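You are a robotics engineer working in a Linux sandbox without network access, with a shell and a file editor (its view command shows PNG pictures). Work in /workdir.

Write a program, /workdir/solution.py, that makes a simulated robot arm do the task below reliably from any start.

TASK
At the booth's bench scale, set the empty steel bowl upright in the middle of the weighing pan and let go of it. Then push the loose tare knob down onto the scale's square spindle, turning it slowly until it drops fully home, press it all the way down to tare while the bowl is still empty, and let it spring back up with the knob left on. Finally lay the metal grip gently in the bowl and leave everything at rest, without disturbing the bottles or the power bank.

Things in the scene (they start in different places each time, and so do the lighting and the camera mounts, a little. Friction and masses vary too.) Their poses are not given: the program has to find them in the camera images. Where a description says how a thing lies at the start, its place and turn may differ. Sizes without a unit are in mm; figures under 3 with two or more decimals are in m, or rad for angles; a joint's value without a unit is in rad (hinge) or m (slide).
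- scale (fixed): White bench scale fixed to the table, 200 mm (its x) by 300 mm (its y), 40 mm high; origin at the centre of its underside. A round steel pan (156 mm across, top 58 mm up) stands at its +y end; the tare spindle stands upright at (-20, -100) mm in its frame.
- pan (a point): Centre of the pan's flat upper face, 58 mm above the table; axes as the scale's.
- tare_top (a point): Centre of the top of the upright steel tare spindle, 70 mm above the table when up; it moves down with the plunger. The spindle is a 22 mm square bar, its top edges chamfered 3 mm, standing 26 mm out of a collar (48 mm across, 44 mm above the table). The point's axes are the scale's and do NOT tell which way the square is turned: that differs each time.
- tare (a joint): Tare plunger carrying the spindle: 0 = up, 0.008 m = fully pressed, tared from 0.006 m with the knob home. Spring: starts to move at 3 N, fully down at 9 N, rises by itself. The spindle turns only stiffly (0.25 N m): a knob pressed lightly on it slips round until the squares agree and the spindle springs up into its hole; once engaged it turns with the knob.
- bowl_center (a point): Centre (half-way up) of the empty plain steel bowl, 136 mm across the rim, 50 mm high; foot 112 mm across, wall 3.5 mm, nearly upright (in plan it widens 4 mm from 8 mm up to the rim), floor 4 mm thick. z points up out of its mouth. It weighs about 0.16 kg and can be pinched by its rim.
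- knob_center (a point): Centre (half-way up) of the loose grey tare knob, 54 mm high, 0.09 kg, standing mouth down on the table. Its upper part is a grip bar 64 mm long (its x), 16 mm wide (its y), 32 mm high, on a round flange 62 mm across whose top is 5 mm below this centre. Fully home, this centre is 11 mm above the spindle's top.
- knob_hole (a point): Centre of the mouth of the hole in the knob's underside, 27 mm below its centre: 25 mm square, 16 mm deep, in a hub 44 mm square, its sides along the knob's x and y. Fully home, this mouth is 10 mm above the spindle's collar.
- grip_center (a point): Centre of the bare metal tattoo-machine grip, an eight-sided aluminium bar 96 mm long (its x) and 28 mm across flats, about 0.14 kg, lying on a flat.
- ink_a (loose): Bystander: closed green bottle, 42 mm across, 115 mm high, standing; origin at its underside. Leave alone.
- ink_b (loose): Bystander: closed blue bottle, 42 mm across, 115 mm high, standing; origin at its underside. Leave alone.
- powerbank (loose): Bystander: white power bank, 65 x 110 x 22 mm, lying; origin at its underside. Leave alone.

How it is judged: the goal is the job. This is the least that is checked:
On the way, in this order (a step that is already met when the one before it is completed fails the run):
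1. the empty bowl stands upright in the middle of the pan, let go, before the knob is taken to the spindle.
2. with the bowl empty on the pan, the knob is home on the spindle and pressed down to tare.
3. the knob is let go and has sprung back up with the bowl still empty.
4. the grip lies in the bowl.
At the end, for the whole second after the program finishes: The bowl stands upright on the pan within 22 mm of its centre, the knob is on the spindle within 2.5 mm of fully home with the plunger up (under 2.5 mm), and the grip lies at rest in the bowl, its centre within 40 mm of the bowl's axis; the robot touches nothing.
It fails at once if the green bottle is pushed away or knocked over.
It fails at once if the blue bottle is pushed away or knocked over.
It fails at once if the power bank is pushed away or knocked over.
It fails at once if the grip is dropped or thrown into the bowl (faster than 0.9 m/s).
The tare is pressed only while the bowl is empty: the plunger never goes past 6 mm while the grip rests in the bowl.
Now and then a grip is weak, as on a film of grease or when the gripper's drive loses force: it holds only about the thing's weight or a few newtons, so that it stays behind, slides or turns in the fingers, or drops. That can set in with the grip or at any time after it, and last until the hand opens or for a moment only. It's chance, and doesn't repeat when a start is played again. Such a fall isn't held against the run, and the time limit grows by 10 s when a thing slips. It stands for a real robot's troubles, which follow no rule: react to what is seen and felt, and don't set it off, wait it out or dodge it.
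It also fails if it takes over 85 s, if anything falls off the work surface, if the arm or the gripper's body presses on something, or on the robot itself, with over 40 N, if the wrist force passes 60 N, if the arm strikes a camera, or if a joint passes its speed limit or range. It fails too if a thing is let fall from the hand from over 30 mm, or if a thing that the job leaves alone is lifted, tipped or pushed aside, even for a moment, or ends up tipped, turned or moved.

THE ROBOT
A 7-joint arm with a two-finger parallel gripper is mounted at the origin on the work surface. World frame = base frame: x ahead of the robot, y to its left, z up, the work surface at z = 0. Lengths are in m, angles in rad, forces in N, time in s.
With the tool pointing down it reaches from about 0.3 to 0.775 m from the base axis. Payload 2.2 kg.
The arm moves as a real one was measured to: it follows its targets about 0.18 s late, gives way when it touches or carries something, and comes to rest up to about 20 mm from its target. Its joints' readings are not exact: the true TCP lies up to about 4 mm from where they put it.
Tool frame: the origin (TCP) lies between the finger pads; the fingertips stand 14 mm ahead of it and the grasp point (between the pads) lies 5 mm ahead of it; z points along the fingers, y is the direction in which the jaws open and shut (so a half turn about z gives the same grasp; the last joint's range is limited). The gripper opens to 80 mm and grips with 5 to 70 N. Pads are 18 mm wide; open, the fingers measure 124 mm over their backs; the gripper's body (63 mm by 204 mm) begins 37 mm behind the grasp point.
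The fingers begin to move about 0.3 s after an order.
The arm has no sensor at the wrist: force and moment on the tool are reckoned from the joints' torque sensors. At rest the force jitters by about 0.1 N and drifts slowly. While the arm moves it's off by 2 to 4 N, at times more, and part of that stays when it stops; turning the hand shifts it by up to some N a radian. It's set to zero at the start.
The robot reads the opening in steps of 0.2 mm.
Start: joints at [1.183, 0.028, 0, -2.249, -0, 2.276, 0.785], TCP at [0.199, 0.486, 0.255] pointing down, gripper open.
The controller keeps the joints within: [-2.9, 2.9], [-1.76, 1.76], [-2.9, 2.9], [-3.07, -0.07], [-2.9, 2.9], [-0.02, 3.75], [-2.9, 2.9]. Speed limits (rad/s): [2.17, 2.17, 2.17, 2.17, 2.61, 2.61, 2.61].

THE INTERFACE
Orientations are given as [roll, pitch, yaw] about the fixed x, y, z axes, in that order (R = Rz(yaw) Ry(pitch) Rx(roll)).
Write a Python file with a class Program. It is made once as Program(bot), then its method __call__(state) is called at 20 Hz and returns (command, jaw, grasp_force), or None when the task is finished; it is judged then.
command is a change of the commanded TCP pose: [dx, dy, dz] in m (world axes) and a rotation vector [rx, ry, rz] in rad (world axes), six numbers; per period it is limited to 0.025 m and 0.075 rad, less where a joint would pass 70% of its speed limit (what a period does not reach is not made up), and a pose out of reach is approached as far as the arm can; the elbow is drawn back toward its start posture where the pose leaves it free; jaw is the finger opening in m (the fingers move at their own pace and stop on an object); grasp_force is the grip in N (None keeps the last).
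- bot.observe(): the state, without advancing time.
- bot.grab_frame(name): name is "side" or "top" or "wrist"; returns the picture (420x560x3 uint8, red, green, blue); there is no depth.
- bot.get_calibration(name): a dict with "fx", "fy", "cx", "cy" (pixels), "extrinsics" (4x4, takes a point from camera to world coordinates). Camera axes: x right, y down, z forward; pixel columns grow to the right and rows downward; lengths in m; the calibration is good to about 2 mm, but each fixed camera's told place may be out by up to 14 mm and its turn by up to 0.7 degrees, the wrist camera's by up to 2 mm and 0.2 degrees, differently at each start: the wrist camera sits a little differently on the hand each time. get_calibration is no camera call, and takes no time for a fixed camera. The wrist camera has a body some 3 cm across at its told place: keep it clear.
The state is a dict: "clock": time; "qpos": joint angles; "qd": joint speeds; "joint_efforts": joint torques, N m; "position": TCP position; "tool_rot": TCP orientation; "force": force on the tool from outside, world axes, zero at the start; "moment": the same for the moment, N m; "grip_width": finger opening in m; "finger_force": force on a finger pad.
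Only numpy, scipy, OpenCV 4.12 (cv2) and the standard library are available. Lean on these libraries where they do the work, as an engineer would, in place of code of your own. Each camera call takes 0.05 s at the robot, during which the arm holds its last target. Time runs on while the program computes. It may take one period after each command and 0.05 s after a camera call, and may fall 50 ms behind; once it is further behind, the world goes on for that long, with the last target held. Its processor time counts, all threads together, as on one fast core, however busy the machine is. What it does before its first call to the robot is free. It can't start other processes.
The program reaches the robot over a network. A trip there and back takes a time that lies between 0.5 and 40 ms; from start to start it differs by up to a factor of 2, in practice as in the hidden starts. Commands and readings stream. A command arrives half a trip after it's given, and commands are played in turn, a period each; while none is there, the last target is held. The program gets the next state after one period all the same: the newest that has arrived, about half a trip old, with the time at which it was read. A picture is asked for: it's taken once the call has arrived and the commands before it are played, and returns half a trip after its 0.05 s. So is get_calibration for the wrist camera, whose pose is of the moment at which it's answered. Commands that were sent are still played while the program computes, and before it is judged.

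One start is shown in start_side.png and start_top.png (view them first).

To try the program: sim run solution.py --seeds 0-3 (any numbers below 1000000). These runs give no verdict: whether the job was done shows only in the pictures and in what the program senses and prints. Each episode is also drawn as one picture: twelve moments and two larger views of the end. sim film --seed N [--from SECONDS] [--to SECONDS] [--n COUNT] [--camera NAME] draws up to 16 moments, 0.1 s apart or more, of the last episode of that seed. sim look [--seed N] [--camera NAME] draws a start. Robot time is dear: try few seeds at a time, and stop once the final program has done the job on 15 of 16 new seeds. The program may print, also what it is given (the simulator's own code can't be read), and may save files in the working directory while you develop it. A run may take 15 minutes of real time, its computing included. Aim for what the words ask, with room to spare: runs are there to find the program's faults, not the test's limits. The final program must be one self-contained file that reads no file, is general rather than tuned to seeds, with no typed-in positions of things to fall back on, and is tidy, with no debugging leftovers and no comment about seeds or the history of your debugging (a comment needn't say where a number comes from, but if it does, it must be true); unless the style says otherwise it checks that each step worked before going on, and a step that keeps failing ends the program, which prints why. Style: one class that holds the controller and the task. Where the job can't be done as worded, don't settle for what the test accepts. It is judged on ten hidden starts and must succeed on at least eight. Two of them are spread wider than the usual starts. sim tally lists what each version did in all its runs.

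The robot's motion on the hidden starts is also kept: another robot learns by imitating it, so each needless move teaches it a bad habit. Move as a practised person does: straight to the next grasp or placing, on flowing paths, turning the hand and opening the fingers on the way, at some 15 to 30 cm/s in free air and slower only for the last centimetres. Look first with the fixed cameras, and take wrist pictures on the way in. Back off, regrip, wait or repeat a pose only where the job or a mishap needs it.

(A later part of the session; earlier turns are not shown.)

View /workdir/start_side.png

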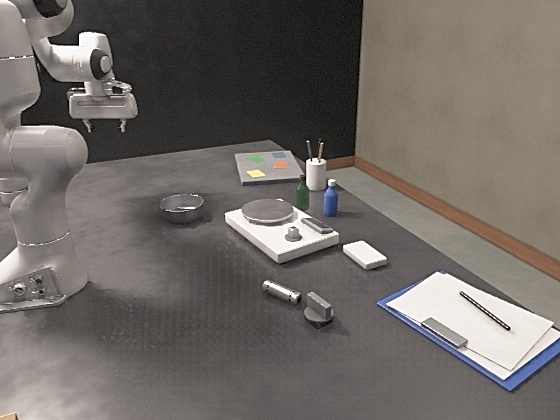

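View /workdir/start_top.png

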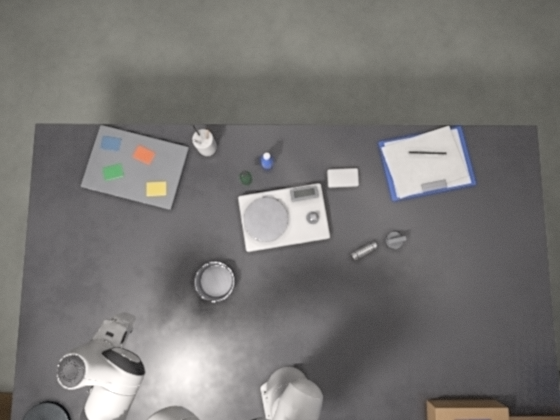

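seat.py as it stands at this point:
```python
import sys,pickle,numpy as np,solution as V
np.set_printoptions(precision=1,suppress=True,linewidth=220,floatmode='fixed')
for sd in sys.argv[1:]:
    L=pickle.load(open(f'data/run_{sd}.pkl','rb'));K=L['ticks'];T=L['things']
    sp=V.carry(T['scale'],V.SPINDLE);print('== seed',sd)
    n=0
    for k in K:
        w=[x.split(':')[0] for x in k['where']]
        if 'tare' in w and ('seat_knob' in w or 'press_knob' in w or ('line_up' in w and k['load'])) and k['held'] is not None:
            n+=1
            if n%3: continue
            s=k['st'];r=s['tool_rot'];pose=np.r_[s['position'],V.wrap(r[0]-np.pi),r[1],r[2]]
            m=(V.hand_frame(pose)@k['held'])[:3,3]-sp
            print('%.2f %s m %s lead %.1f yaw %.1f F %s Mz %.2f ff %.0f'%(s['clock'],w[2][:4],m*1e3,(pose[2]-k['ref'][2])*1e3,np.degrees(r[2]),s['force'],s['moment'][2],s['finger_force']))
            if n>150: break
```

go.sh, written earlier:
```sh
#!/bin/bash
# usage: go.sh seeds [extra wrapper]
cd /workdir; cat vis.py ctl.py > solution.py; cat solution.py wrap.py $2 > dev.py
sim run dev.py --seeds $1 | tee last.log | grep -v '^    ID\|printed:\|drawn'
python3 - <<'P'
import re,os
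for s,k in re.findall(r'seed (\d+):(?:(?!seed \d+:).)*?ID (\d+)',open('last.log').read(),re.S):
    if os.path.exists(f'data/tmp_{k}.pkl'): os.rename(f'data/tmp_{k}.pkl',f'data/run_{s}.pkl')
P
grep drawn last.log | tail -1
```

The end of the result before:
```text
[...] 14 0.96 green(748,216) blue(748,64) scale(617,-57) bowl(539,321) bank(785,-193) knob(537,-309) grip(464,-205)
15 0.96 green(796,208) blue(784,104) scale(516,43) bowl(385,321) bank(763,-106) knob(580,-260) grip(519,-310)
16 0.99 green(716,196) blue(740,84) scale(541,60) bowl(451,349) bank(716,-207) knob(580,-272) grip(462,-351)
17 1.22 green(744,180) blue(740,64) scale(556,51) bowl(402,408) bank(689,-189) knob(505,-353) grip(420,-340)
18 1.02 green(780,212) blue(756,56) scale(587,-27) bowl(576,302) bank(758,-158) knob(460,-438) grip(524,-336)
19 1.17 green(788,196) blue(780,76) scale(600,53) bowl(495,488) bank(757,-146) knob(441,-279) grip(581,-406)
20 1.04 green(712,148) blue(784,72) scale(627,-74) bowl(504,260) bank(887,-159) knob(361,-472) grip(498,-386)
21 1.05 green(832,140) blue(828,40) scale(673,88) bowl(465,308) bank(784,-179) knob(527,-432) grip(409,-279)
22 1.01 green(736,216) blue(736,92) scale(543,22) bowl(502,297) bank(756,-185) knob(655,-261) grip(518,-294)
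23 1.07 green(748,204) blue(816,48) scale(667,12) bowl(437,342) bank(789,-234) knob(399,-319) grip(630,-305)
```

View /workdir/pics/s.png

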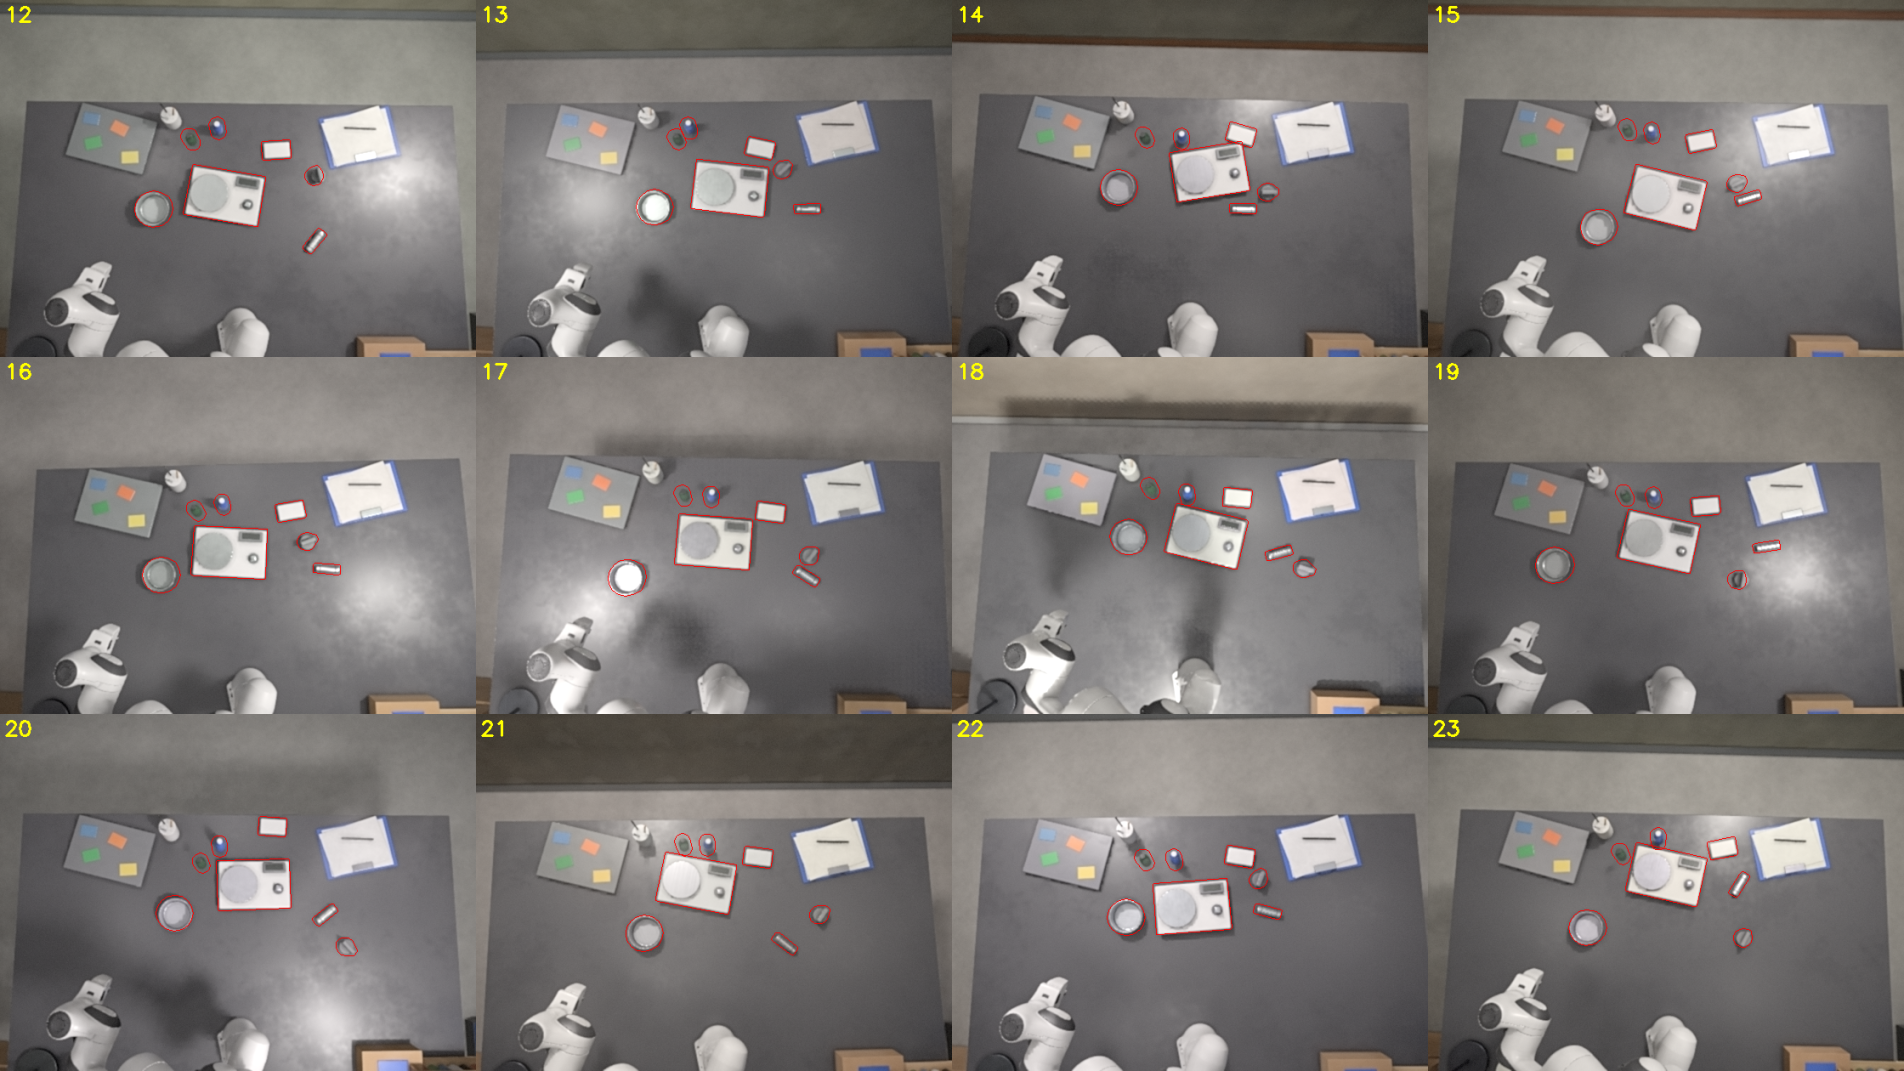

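```bash
cd /workdir && ./go.sh 13,14,15,20,21,23 2>&1 | tail -40; python3 summ.py 13 14 15 20 21 23
```

```text
seed 13: ran (29.07 s, 0.47 s of it while the program computed)
  peaks (forces smoothed over 0.04 s; joint_speed as a share of its limit): {'wrist_N': 13.09, 'joint_speed': 0.51}
    Done.
seed 14: ran (28.37 s, 0.47 s of it while the program computed)
  peaks (forces smoothed over 0.04 s; joint_speed as a share of its limit): {'wrist_N': 13.75, 'joint_speed': 0.58}
    Done.
seed 15: ran (29.64 s, 0.58 s of it while the program computed)
  peaks (forces smoothed over 0.04 s; joint_speed as a share of its limit): {'wrist_N': 14.05, 'joint_speed': 0.39}
    At 10.6 s the hold on the knob is weak.
    Done.
seed 20: ran (27.02 s, 0.46 s of it while the program computed)
  peaks (forces smoothed over 0.04 s; joint_speed as a share of its limit): {'wrist_N': 12.47, 'joint_speed': 0.42}
    Done.
seed 21: ran (28.28 s, 0.42 s of it while the program computed)
  peaks (forces smoothed over 0.04 s; joint_speed as a share of its limit): {'wrist_N': 13.0, 'joint_speed': 0.47}
    Done.
seed 23: ran (31.9 s, 0.52 s of it while the program computed)
  peaks (forces smoothed over 0.04 s; joint_speed as a share of its limit): {'wrist_N': 10.79, 'joint_speed': 0.3}
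    At 20.8 s the hold on the grip is weak.
    Done.
6 run
seed 23 drawn, picture: /workdir/pics/film_49_23.png
== seed 13 pick 2.4 line_ 0.4 pick 1.4 bring 1.3 line_ 0.6 touch 0.8 relea 0.8 confi 0.2 pick 1.2 line_ 0.5 pick 1.4 bring 0.9 line_ 0.6 seat_ 4.9 press 1.0 relea 0.8 confi 0.1 pick 1.3 line_ 0.4 pick 1.4 bring 1.8 line_ 0.5 set_d 0.7 touch 0.9 relea 0.8 confi 0.2
  fits bo84 bo84 bo*79 bo*56 sc83 bo54 kn68 kn68 kn*85 kn*67 sc76 kn62 gr63 gr79 gr*82 gr*58 bo78 gr63
  bowl [-0.9  2.5  1.3] knob [ 0.9  1.8 -0.4] grip [ 2.3 -3.7  4.0] entry [2.6 2.7 1.9] sq [] knobyaw 44.5
== seed 14 pick 2.4 line_ 0.4 pick 1.5 bring 1.5 line_ 0.6 touch 1.0 relea 0.9 confi 0.6 pick 1.8 line_ 0.4 pick 1.5 bring 1.2 line_ 2.0 seat_ 1.7 press 1.3 relea 0.8 confi 0.1 pick 1.1 line_ 0.5 pick 1.4 bring 1.2 line_ 0.5 set_d 0.8 touch 0.8 relea 0.9 confi 0.1
  fits bo91 bo83 bo*67 bo*67 sc85 bo48 bo54 sc91 sq51 sc88 sq47 kn69 kn75 kn*80 kn*81 sc90 kn70 gr62 gr64 gr*67 gr*65 bo87 gr67
  bowl [-4.3  1.9  1.4] knob [-2.1 -1.4 -1.9] grip [ 0.7 -0.6  4.0] entry [3.1 2.7 3.5] sq [21.3 24.5] knobyaw 21.4
== seed 15 pick 1.9 line_ 0.4 pick 1.5 bring 1.2 line_ 0.6 touch 0.6 relea 0.8 confi 0.1 pick 1.5 line_ 0.4 pick 1.4 bring 0.2 put_b 0.3 relea 0.8 recov 0.8 pick 0.5 line_ 0.4 pick 1.4 bring 1.1 line_ 0.6 seat_ 1.6 press 1.1 relea 0.8 confi 0.1 pick 1.6 line_ 0.4 pick 1.4 bring 1.6 line_ 0.5 set_d 0.7 touch 0.6 relea 0.8 confi 0.2
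  fits bo66 bo61 bo*55 bo*50 sc86 bo75 sc60 sq50 kn76 kn83 kn70 kn54 kn21 kn68 kn81 kn*86 kn*76 sc74 kn63 gr38 gr67 gr73 gr*70 gr*69 bo65 gr68
  bowl [-2.9  0.4 -0.7] knob [1.1 0.5 0.3] grip [0.9 0.6 4.0] entry [2.7 3.7 1.0 2.2] sq [79.0] knobyaw 80.3
== seed 20 pick 2.4 line_ 0.4 pick 1.4 bring 1.4 line_ 0.7 touch 0.8 relea 0.8 confi 0.2 pick 2.2 line_ 0.4 pick 1.4 bring 1.7 line_ 0.6 seat_ 1.2 press 1.2 relea 0.8 confi 0.2 pick 1.1 line_ 0.6 pick 1.4 bring 1.8 line_ 0.5 set_d 0.8 touch 0.7 relea 0.9 confi 0.1
  fits bo91 bo86 bo*61 bo*64 sc76 bo82 sc79 sq66 sc96 sq66 kn62 kn74 kn*72 kn*71 sc92 kn78 gr65 gr65 gr*67 gr*71 bo73 gr65
  bowl [-5.5  0.0 -1.2] knob [-1.0 -0.4 -0.8] grip [ 1.4 -1.2  4.0] entry [2.8 3.1 3.0] sq [80.3 81.3] knobyaw 80.5
== seed 21 pick 2.1 line_ 0.4 pick 1.5 bring 1.2 line_ 0.7 touch 0.8 relea 0.9 confi 0.1 pick 2.3 line_ 0.4 pick 1.4 bring 1.9 line_ 0.6 seat_ 1.2 press 1.2 relea 0.8 confi 0.1 pick 1.7 line_ 0.4 pick 1.4 bring 2.2 line_ 0.5 set_d 0.8 touch 0.8 relea 0.9 confi 0.1
  fits bo84 bo64 bo*53 bo*55 sc87 bo62 sc85 sq59 sc90 sq64 kn80 kn76 kn*86 kn*82 sc76 kn65 gr74 gr74 gr*77 gr*68 bo81 gr74
  bowl [-4.4  1.8  1.3] knob [1.4 3.9 0.3] grip [ 1.6 -0.2  4.0] entry [2.7 3.6 4.9] sq [88.0 87.1] knobyaw 88.7
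== seed 23 pick 1.9 line_ 0.5 pick 1.4 bring 1.6 line_ 0.7 touch 0.8 relea 0.8 confi 0.2 pick 2.0 line_ 0.4 pick 1.5 bring 1.2 line_ 0.7 seat_ 1.4 press 1.1 relea 0.8 confi 0.5 pick 1.0 line_ 0.6 pick 1.4 bring 0.3 put_b 0.4 touch 0.3 relea 0.8 recov 0.9 pick 0.5 line_ 0.4 pick 1.4 bring 1.7 line_ 0.5 set_d 0.8 touch 0.8 relea 0.9 confi 0.1
  fits bo90 bo84 bo*75 bo*56 sc81 bo60 sc85 sq46 sc94 sq58 kn79 kn84 kn*85 kn*80 sc89 kn46 kn69 gr58 gr70 gr80 gr58 gr22 gr60 gr83 gr85 gr*64 gr*58 bo81 gr62
  bowl [-3.3  0.6 -0.3] knob [-0.2 -1.5 -0.2] grip [ 3.5 -1.1  4.0] entry [2.9 4.1 2.8 1.8] sq [ 0.7 89.6] knobyaw 0.3
```

```bash
cd /workdir && grep drawn last.log; python3 seat.py 13 14 21 | sed 's/  */ /g'; python3 show.py 13 p | sed 's/  */ /g' | grep -v " -0\."  | head -40
```

View /workdir/pics/w.png

```text
seed 13 drawn, picture: /workdir/pics/film_49_13.png
seed 14 drawn, picture: /workdir/pics/film_49_14.png
seed 15 drawn, picture: /workdir/pics/film_49_15.png
seed 20 drawn, picture: /workdir/pics/film_49_20.png
seed 21 drawn, picture: /workdir/pics/film_49_21.png
seed 23 drawn, picture: /workdir/pics/film_49_23.png
== seed 13
11.97 line m [ 46.2 -64.9 99.9] lead 8.1 yaw -33.9 F [ 7.0 2.3 -0.3] Mz -0.84 ff 40
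12.12 line m [ 22.3 -31.9 96.9] lead 12.6 yaw -26.0 F [ 5.8 3.4 -0.8] Mz -0.74 ff 40
12.28 line m [ 6.8 -9.3 87.6] lead 7.0 yaw -20.2 F [5.5 4.4 0.2] Mz -0.78 ff 40
12.48 seat m [-0.9 2.3 77.3] lead -2.2 yaw -16.4 F [4.3 5.0 0.5] Mz -0.82 ff 40
12.63 seat m [-0.5 2.0 77.1] lead 1.7 yaw -15.1 F [ 5.0 3.9 -0.2] Mz -0.78 ff 40
12.78 seat m [ 0.8 1.4 77.6] lead 6.4 yaw -14.4 F [ 4.3 4.4 -0.1] Mz -0.78 ff 40
12.93 seat m [ 1.0 1.2 77.1] lead 10.2 yaw -14.3 F [3.8 4.4 1.0] Mz -0.75 ff 40
13.08 seat m [ 0.4 0.7 74.0] lead 11.3 yaw -14.4 F [4.2 4.6 2.2] Mz -0.80 ff 40
13.23 seat m [-0.3 -0.1 69.4] lead 10.8 yaw -14.4 F [4.0 4.1 4.6] Mz -0.67 ff 40
13.38 seat m [ 0.0 -0.2 67.6] lead 10.5 yaw -13.7 F [3.9 4.1 5.9] Mz -0.62 ff 40
13.53 seat m [ 0.5 -0.3 67.5] lead 11.4 yaw -11.4 F [4.1 4.9 6.3] Mz -0.68 ff 40
13.68 seat m [ 1.0 -0.7 67.5] lead 12.1 yaw -8.8 F [3.8 4.2 6.6] Mz -0.61 ff 40
13.83 seat m [ 1.2 -0.9 67.3] lead 12.6 yaw -6.0 F [4.2 4.5 6.3] Mz -0.67 ff 40
13.98 seat m [ 1.3 -0.9 67.1] lead 13.1 yaw -3.2 F [3.5 4.0 6.1] Mz -0.62 ff 40
14.13 seat m [ 1.3 -0.6 66.7] lead 13.1 yaw -0.4 F [3.8 3.3 6.1] Mz -0.51 ff 40
14.28 seat m [ 1.3 -0.4 66.5] lead 13.2 yaw 2.4 F [4.1 2.8 6.0] Mz -0.38 ff 40
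14.43 seat m [ 1.4 -0.3 66.4] lead 13.0 yaw 5.2 F [5.0 3.9 4.9] Mz -0.52 ff 40
14.58 seat m [ 1.6 -0.2 66.4] lead 13.1 yaw 7.9 F [5.6 4.0 3.2] Mz -0.48 ff 40
14.73 seat m [ 1.7 -0.1 66.4] lead 13.1 yaw 10.7 F [5.4 2.6 3.1] Mz -0.24 ff 40
14.88 seat m [ 1.8 0.0 66.4] lead 13.0 yaw 13.4 F [4.5 2.8 4.1] Mz -0.26 ff 40
15.03 seat m [ 1.9 0.1 66.3] lead 14.1 yaw 16.2 F [3.6 3.4 4.3] Mz -0.33 ff 40
15.18 seat m [ 1.6 0.1 65.6] lead 13.4 yaw 17.5 F [3.9 3.4 4.7] Mz -0.34 ff 40
15.33 seat m [ 1.5 -0.0 65.5] lead 13.3 yaw 17.3 F [3.7 4.5 4.8] Mz -0.35 ff 40
15.48 seat m [ 1.2 -0.4 65.3] lead 13.0 yaw 15.6 F [3.3 5.3 5.7] Mz -0.41 ff 40
15.63 seat m [ 0.7 -1.7 65.1] lead 13.5 yaw 13.7 F [3.3 4.7 5.0] Mz -0.43 ff 40
15.78 seat m [ 0.7 -1.8 65.1] lead 13.4 yaw 13.7 F [3.7 4.1 4.9] Mz -0.43 ff 40
15.93 seat m [ 0.8 -1.7 65.1] lead 13.4 yaw 15.1 F [3.6 4.5 5.3] Mz -0.50 ff 40
16.08 seat m [ 0.8 -1.7 65.1] lead 13.4 yaw 17.4 F [4.0 3.4 4.9] Mz -0.32 ff 40
16.23 seat m [ 0.9 -1.7 65.1] lead 13.4 yaw 20.0 F [3.7 3.5 5.0] Mz -0.31 ff 40
16.38 seat m [ 1.0 -1.7 65.1] lead 13.4 yaw 22.7 F [3.6 3.4 5.4] Mz -0.26 ff 40
16.53 seat m [ 1.1 -1.6 65.1] lead 13.5 yaw 25.4 F [3.9 3.4 5.0] Mz -0.23 ff 40
16.68 seat m [ 1.3 -1.4 65.1] lead 13.5 yaw 28.1 F [5.1 3.1 5.8] Mz -0.12 ff 40
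16.83 seat m [ 1.5 -1.1 65.1] lead 13.5 yaw 30.8 F [4.7 3.7 5.1] Mz -0.18 ff 40
16.98 seat m [ 1.7 -0.7 65.1] lead 13.5 yaw 33.6 F [5.2 2.4 5.5] Mz 0.06 ff 40
17.13 seat m [ 0.9 0.8 64.2] lead 13.4 yaw 36.4 F [2.7 4.2 4.3] Mz 0.19 ff 40
17.28 seat m [-0.3 2.8 60.5] lead 13.9 yaw 39.2 F [4.8 4.1 1.0] Mz -0.01 ff 40
17.43 pres m [-1.1 3.3 55.0] lead 13.4 yaw 42.0 F [4.7 4.6 2.3] Mz -0.10 ff 40
17.58 pres m [-1.0 3.1 51.4] lead 16.6 yaw 44.4 F [2.8 4.5 6.7] Mz -0.10 ff 40
17.73 pres m [-0.7 3.3 49.2] lead 20.8 yaw 45.2 F [2.2 3.2 8.0] Mz 0.01 ff 40
17.88 pres m [-0.6 3.3 45.9] lead 22.8 yaw 45.4 F [-1.4 3.9 15.8] Mz -0.17 ff 40
18.03 pres m [ 0.5 2.6 45.9] lead 26.0 yaw 45.5 F [-1.6 4.2 15.1] Mz -0.19 ff 40
18.18 pres m [ 0.9 2.3 45.9] lead 14.3 yaw 45.5 F [-1.2 4.5 14.7] Mz -0.21 ff 40
18.33 pres m [ 1.2 2.2 46.4] lead -2.5 yaw 45.7 F [-0.7 4.4 8.9] Mz -0.25 ff 40
== seed 14
13.58 line m [-29.6 -46.3 93.2] lead 1.7 yaw 59.3 F [-2.4 -0.7 -2.7] Mz 0.16 ff 39
13.73 line m [-18.2 -25.3 92.3] lead 8.2 yaw 50.2 F [ 0.7 -0.3 -0.7] Mz 0.03 ff 39
13.88 line m [ -6.5 -10.7 86.8] lead 6.4 yaw 43.4 F [-1.6 0.9 -0.4] Mz 0.05 ff 39
14.09 line m [ 0.7 -2.8 77.0] lead -4.1 yaw 39.0 F [ 0.5 0.6 -1.3] Mz -0.02 ff 39
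14.24 line m [ 1.0 -2.9 76.5] lead -4.5 yaw 37.5 F [-0.2 1.8 -2.0] Mz -0.16 ff 39
14.39 line m [ 1.9 -3.1 78.2] lead -2.8 yaw 36.8 F [ 0.6 1.7 -2.9] Mz -0.19 ff 29
14.54 line m [ 2.3 -3.2 78.7] lead -2.3 yaw 36.7 F [ 0.4 1.8 -3.3] Mz -0.17 ff 28
14.69 line m [ 2.2 -2.9 78.7] lead -2.3 yaw 36.7 F [ 0.5 1.4 -3.0] Mz -0.16 ff 28
14.84 line m [ 2.4 -1.7 79.1] lead -1.9 yaw 36.8 F [ 0.6 0.9 -3.3] Mz -0.10 ff 28
14.99 line m [ 2.8 -0.4 80.1] lead -0.9 yaw 36.9 F [ 0.6 0.5 -3.0] Mz -0.06 ff 28
15.14 line m [ 3.0 0.1 81.2] lead 0.2 yaw 37.0 F [ 0.8 -0.0 -3.0] Mz -0.04 ff 28
15.29 line m [ 3.0 0.0 81.5] lead 0.5 yaw 36.9 F [ 0.6 0.1 -3.1] Mz -0.04 ff 28
15.44 line m [ 2.7 -0.3 81.4] lead 0.4 yaw 36.9 F [ 0.7 0.4 -2.7] Mz -0.07 ff 28
15.59 seat m [ 1.8 -0.4 80.7] lead 3.9 yaw 36.8 F [ 1.2 0.2 -2.0] Mz -0.10 ff 28
15.74 seat m [ 0.1 0.1 79.2] lead 6.6 yaw 36.8 F [ 1.4 -0.5 -1.3] Mz -0.03 ff 28
15.89 seat m [-2.2 1.2 77.1] lead 8.7 yaw 36.8 F [ 0.2 0.6 -0.9] Mz -0.06 ff 28
16.04 seat m [-3.9 2.1 75.4] lead 11.2 yaw 36.8 F [ 0.1 1.0 -1.1] Mz -0.09 ff 28
16.19 seat m [-3.4 1.9 73.3] lead 13.3 yaw 36.8 F [ 0.0 0.9 -0.5] Mz -0.08 ff 28
16.34 seat m [-2.4 1.4 69.3] lead 13.5 yaw 36.8 F [-0.0 0.2 -0.4] Mz -0.01 ff 28
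16.49 seat m [-1.5 0.8 66.2] lead 13.1 yaw 36.3 F [-0.9 -0.0 2.1] Mz 0.05 ff 28
16.64 seat m [-1.5 0.7 65.4] lead 13.1 yaw 34.2 F [-0.3 1.0 2.2] Mz -0.05 ff 28
16.79 seat m [-1.8 0.7 64.2] lead 13.9 yaw 31.6 F [-0.4 1.2 1.3] Mz -0.04 ff 28
16.94 seat m [-2.1 0.6 60.9] lead 13.2 yaw 29.0 F [ 1.5 -0.2 0.7] Mz -0.03 ff 28
17.09 seat m [-2.5 0.5 56.6] lead 13.0 yaw 26.3 F [1.1 1.3 0.3] Mz -0.11 ff 28
17.24 pres m [-2.5 0.3 53.1] lead 16.2 yaw 23.7 F [0.1 1.5 2.9] Mz -0.10 ff 28
17.39 pres m [-2.1 0.1 51.2] lead 21.2 yaw 22.4 F [-0.1 2.2 4.3] Mz -0.09 ff 28
17.54 pres m [-2.1 0.0 47.1] lead 23.4 yaw 22.0 F [-0.0 2.1 5.8] Mz -0.09 ff 40
17.69 pres m [-2.0 -0.1 43.1] lead 24.9 yaw 21.9 F [-1.1 2.8 8.2] Mz -0.09 ff 40
17.84 pres m [-1.8 -0.2 42.2] lead 28.1 yaw 21.9 F [-3.7 3.2 11.6] Mz -0.01 ff 40
17.99 pres m [-1.8 -0.2 42.2] lead 31.4 yaw 21.8 F [-3.9 3.2 12.4] Mz -0.00 ff 40
18.14 pres m [-1.8 -0.2 42.1] lead 25.4 yaw 21.8 F [-4.4 3.4 14.0] Mz 0.00 ff 40
18.29 pres m [-1.8 -0.2 42.4] lead 2.2 yaw 21.8 F [-1.9 2.4 7.5] Mz -0.00 ff 40
== seed 21
13.90 line m [-24.1 -87.8 91.3] lead 0.3 yaw -21.8 F [ 1.4 -4.3 -0.7] Mz 0.31 ff 28
14.05 line m [-17.2 -50.4 91.7] lead 8.1 yaw -19.7 F [ 2.1 -2.8 -0.2] Mz 0.05 ff 28
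14.20 line m [ -8.1 -20.9 89.0] lead 9.0 yaw -18.0 F [ 3.0 -1.4 1.6] Mz -0.11 ff 28
14.41 seat m [-1.9 -1.6 79.5] lead 0.6 yaw -16.9 F [ 1.0 -1.3 -0.3] Mz 0.15 ff 28
14.56 seat m [-0.6 -0.8 77.1] lead 1.7 yaw -16.9 F [ 0.8 -1.1 0.1] Mz 0.03 ff 28
14.71 seat m [ 0.4 -1.9 76.1] lead 4.9 yaw -16.9 F [ 0.8 -0.6 0.2] Mz -0.04 ff 28
14.86 seat m [ 0.6 -2.1 72.7] lead 5.7 yaw -16.9 F [ 0.7 -0.6 1.2] Mz -0.04 ff 28
15.01 seat m [ 0.7 -0.6 68.5] lead 5.7 yaw -16.8 F [ 0.6 -0.6 2.1] Mz 0.13 ff 28
15.16 seat m [ 1.1 1.9 66.4] lead 7.8 yaw -16.3 F [ 0.1 -2.2 2.6] Mz 0.21 ff 28
15.31 seat m [ 1.8 1.7 64.6] lead 9.5 yaw -14.7 F [ 1.7 -0.5 3.1] Mz -0.04 ff 28
15.46 seat m [ 2.2 1.8 61.5] lead 9.5 yaw -12.0 F [2.4 0.3 2.2] Mz -0.02 ff 28
15.61 seat m [ 1.7 2.0 56.4] lead 8.7 yaw -9.3 F [2.3 0.5 2.3] Mz -0.05 ff 28
15.76 pres m [ 1.1 2.0 50.8] lead 9.8 yaw -6.6 F [ 1.8 -0.4 4.7] Mz -0.07 ff 28
15.91 pres m [ 1.2 2.0 47.9] lead 13.4 yaw -5.3 F [ 1.1 -1.2 6.8] Mz -0.04 ff 28
16.06 pres m [ 1.3 2.0 45.2] lead 16.5 yaw -4.9 F [ 1.1 -0.2 8.5] Mz -0.20 ff 28
16.21 pres m [ 1.4 2.0 42.6] lead 18.2 yaw -4.8 F [ 0.4 0.0 16.0] Mz -0.23 ff 31
16.36 pres m [ 2.4 1.9 42.6] lead 21.8 yaw -4.8 F [ 0.4 0.3 12.6] Mz -0.18 ff 28
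16.51 pres m [ 3.2 1.8 42.5] lead 24.7 yaw -4.7 F [-0.2 0.3 14.3] Mz -0.12 ff 28
16.66 pres m [ 4.1 1.8 42.5] lead 13.4 yaw -4.6 F [-0.6 0.4 14.1] Mz -0.06 ff 28
16.81 pres m [ 4.3 1.7 43.0] lead -2.7 yaw -4.5 F [-0.3 0.4 8.8] Mz -0.04 ff 28
2 2.33 BOWL 0.84 [486.1 276.3 0.3] [0.0 0.0 0.0]
3 2.74 BOWL 0.84 [486.2 278.2 -1.0] [0.0 0.0 0.0]
4 4.90 BOWL_HELD held 0.80 [ -5.7 58.5 -45.8] [-5.4 0.0 0.0]
5 5.96 BOWL_HELD held 0.56 [ -5.9 59.0 -45.8] [-5.4 0.0 0.0]
5 5.96 SCALE 0.84 [ 523.1 -143.5 -1.3] [ 0.0 0.0 -8.4]
6 7.88 BOWL 0.54 [568.4 16.8 57.4] [0.0 0.0 5.4]
7 8.94 KNOB 0.69 [ 633.4 -279.6 0.4] [ 0.0 0.0 130.2]
11 19.44 KNOB 0.62 [ 527.2 -144.1 52.7] [ 0.0 0.0 44.5]
15 24.65 BOWL 0.79 [569.3 16.9 58.4] [0.0 0.0 5.4]
16 27.36 GRIP 0.63 [571.6 13.2 62.4] [ 0.0 0.0 86.1]
```

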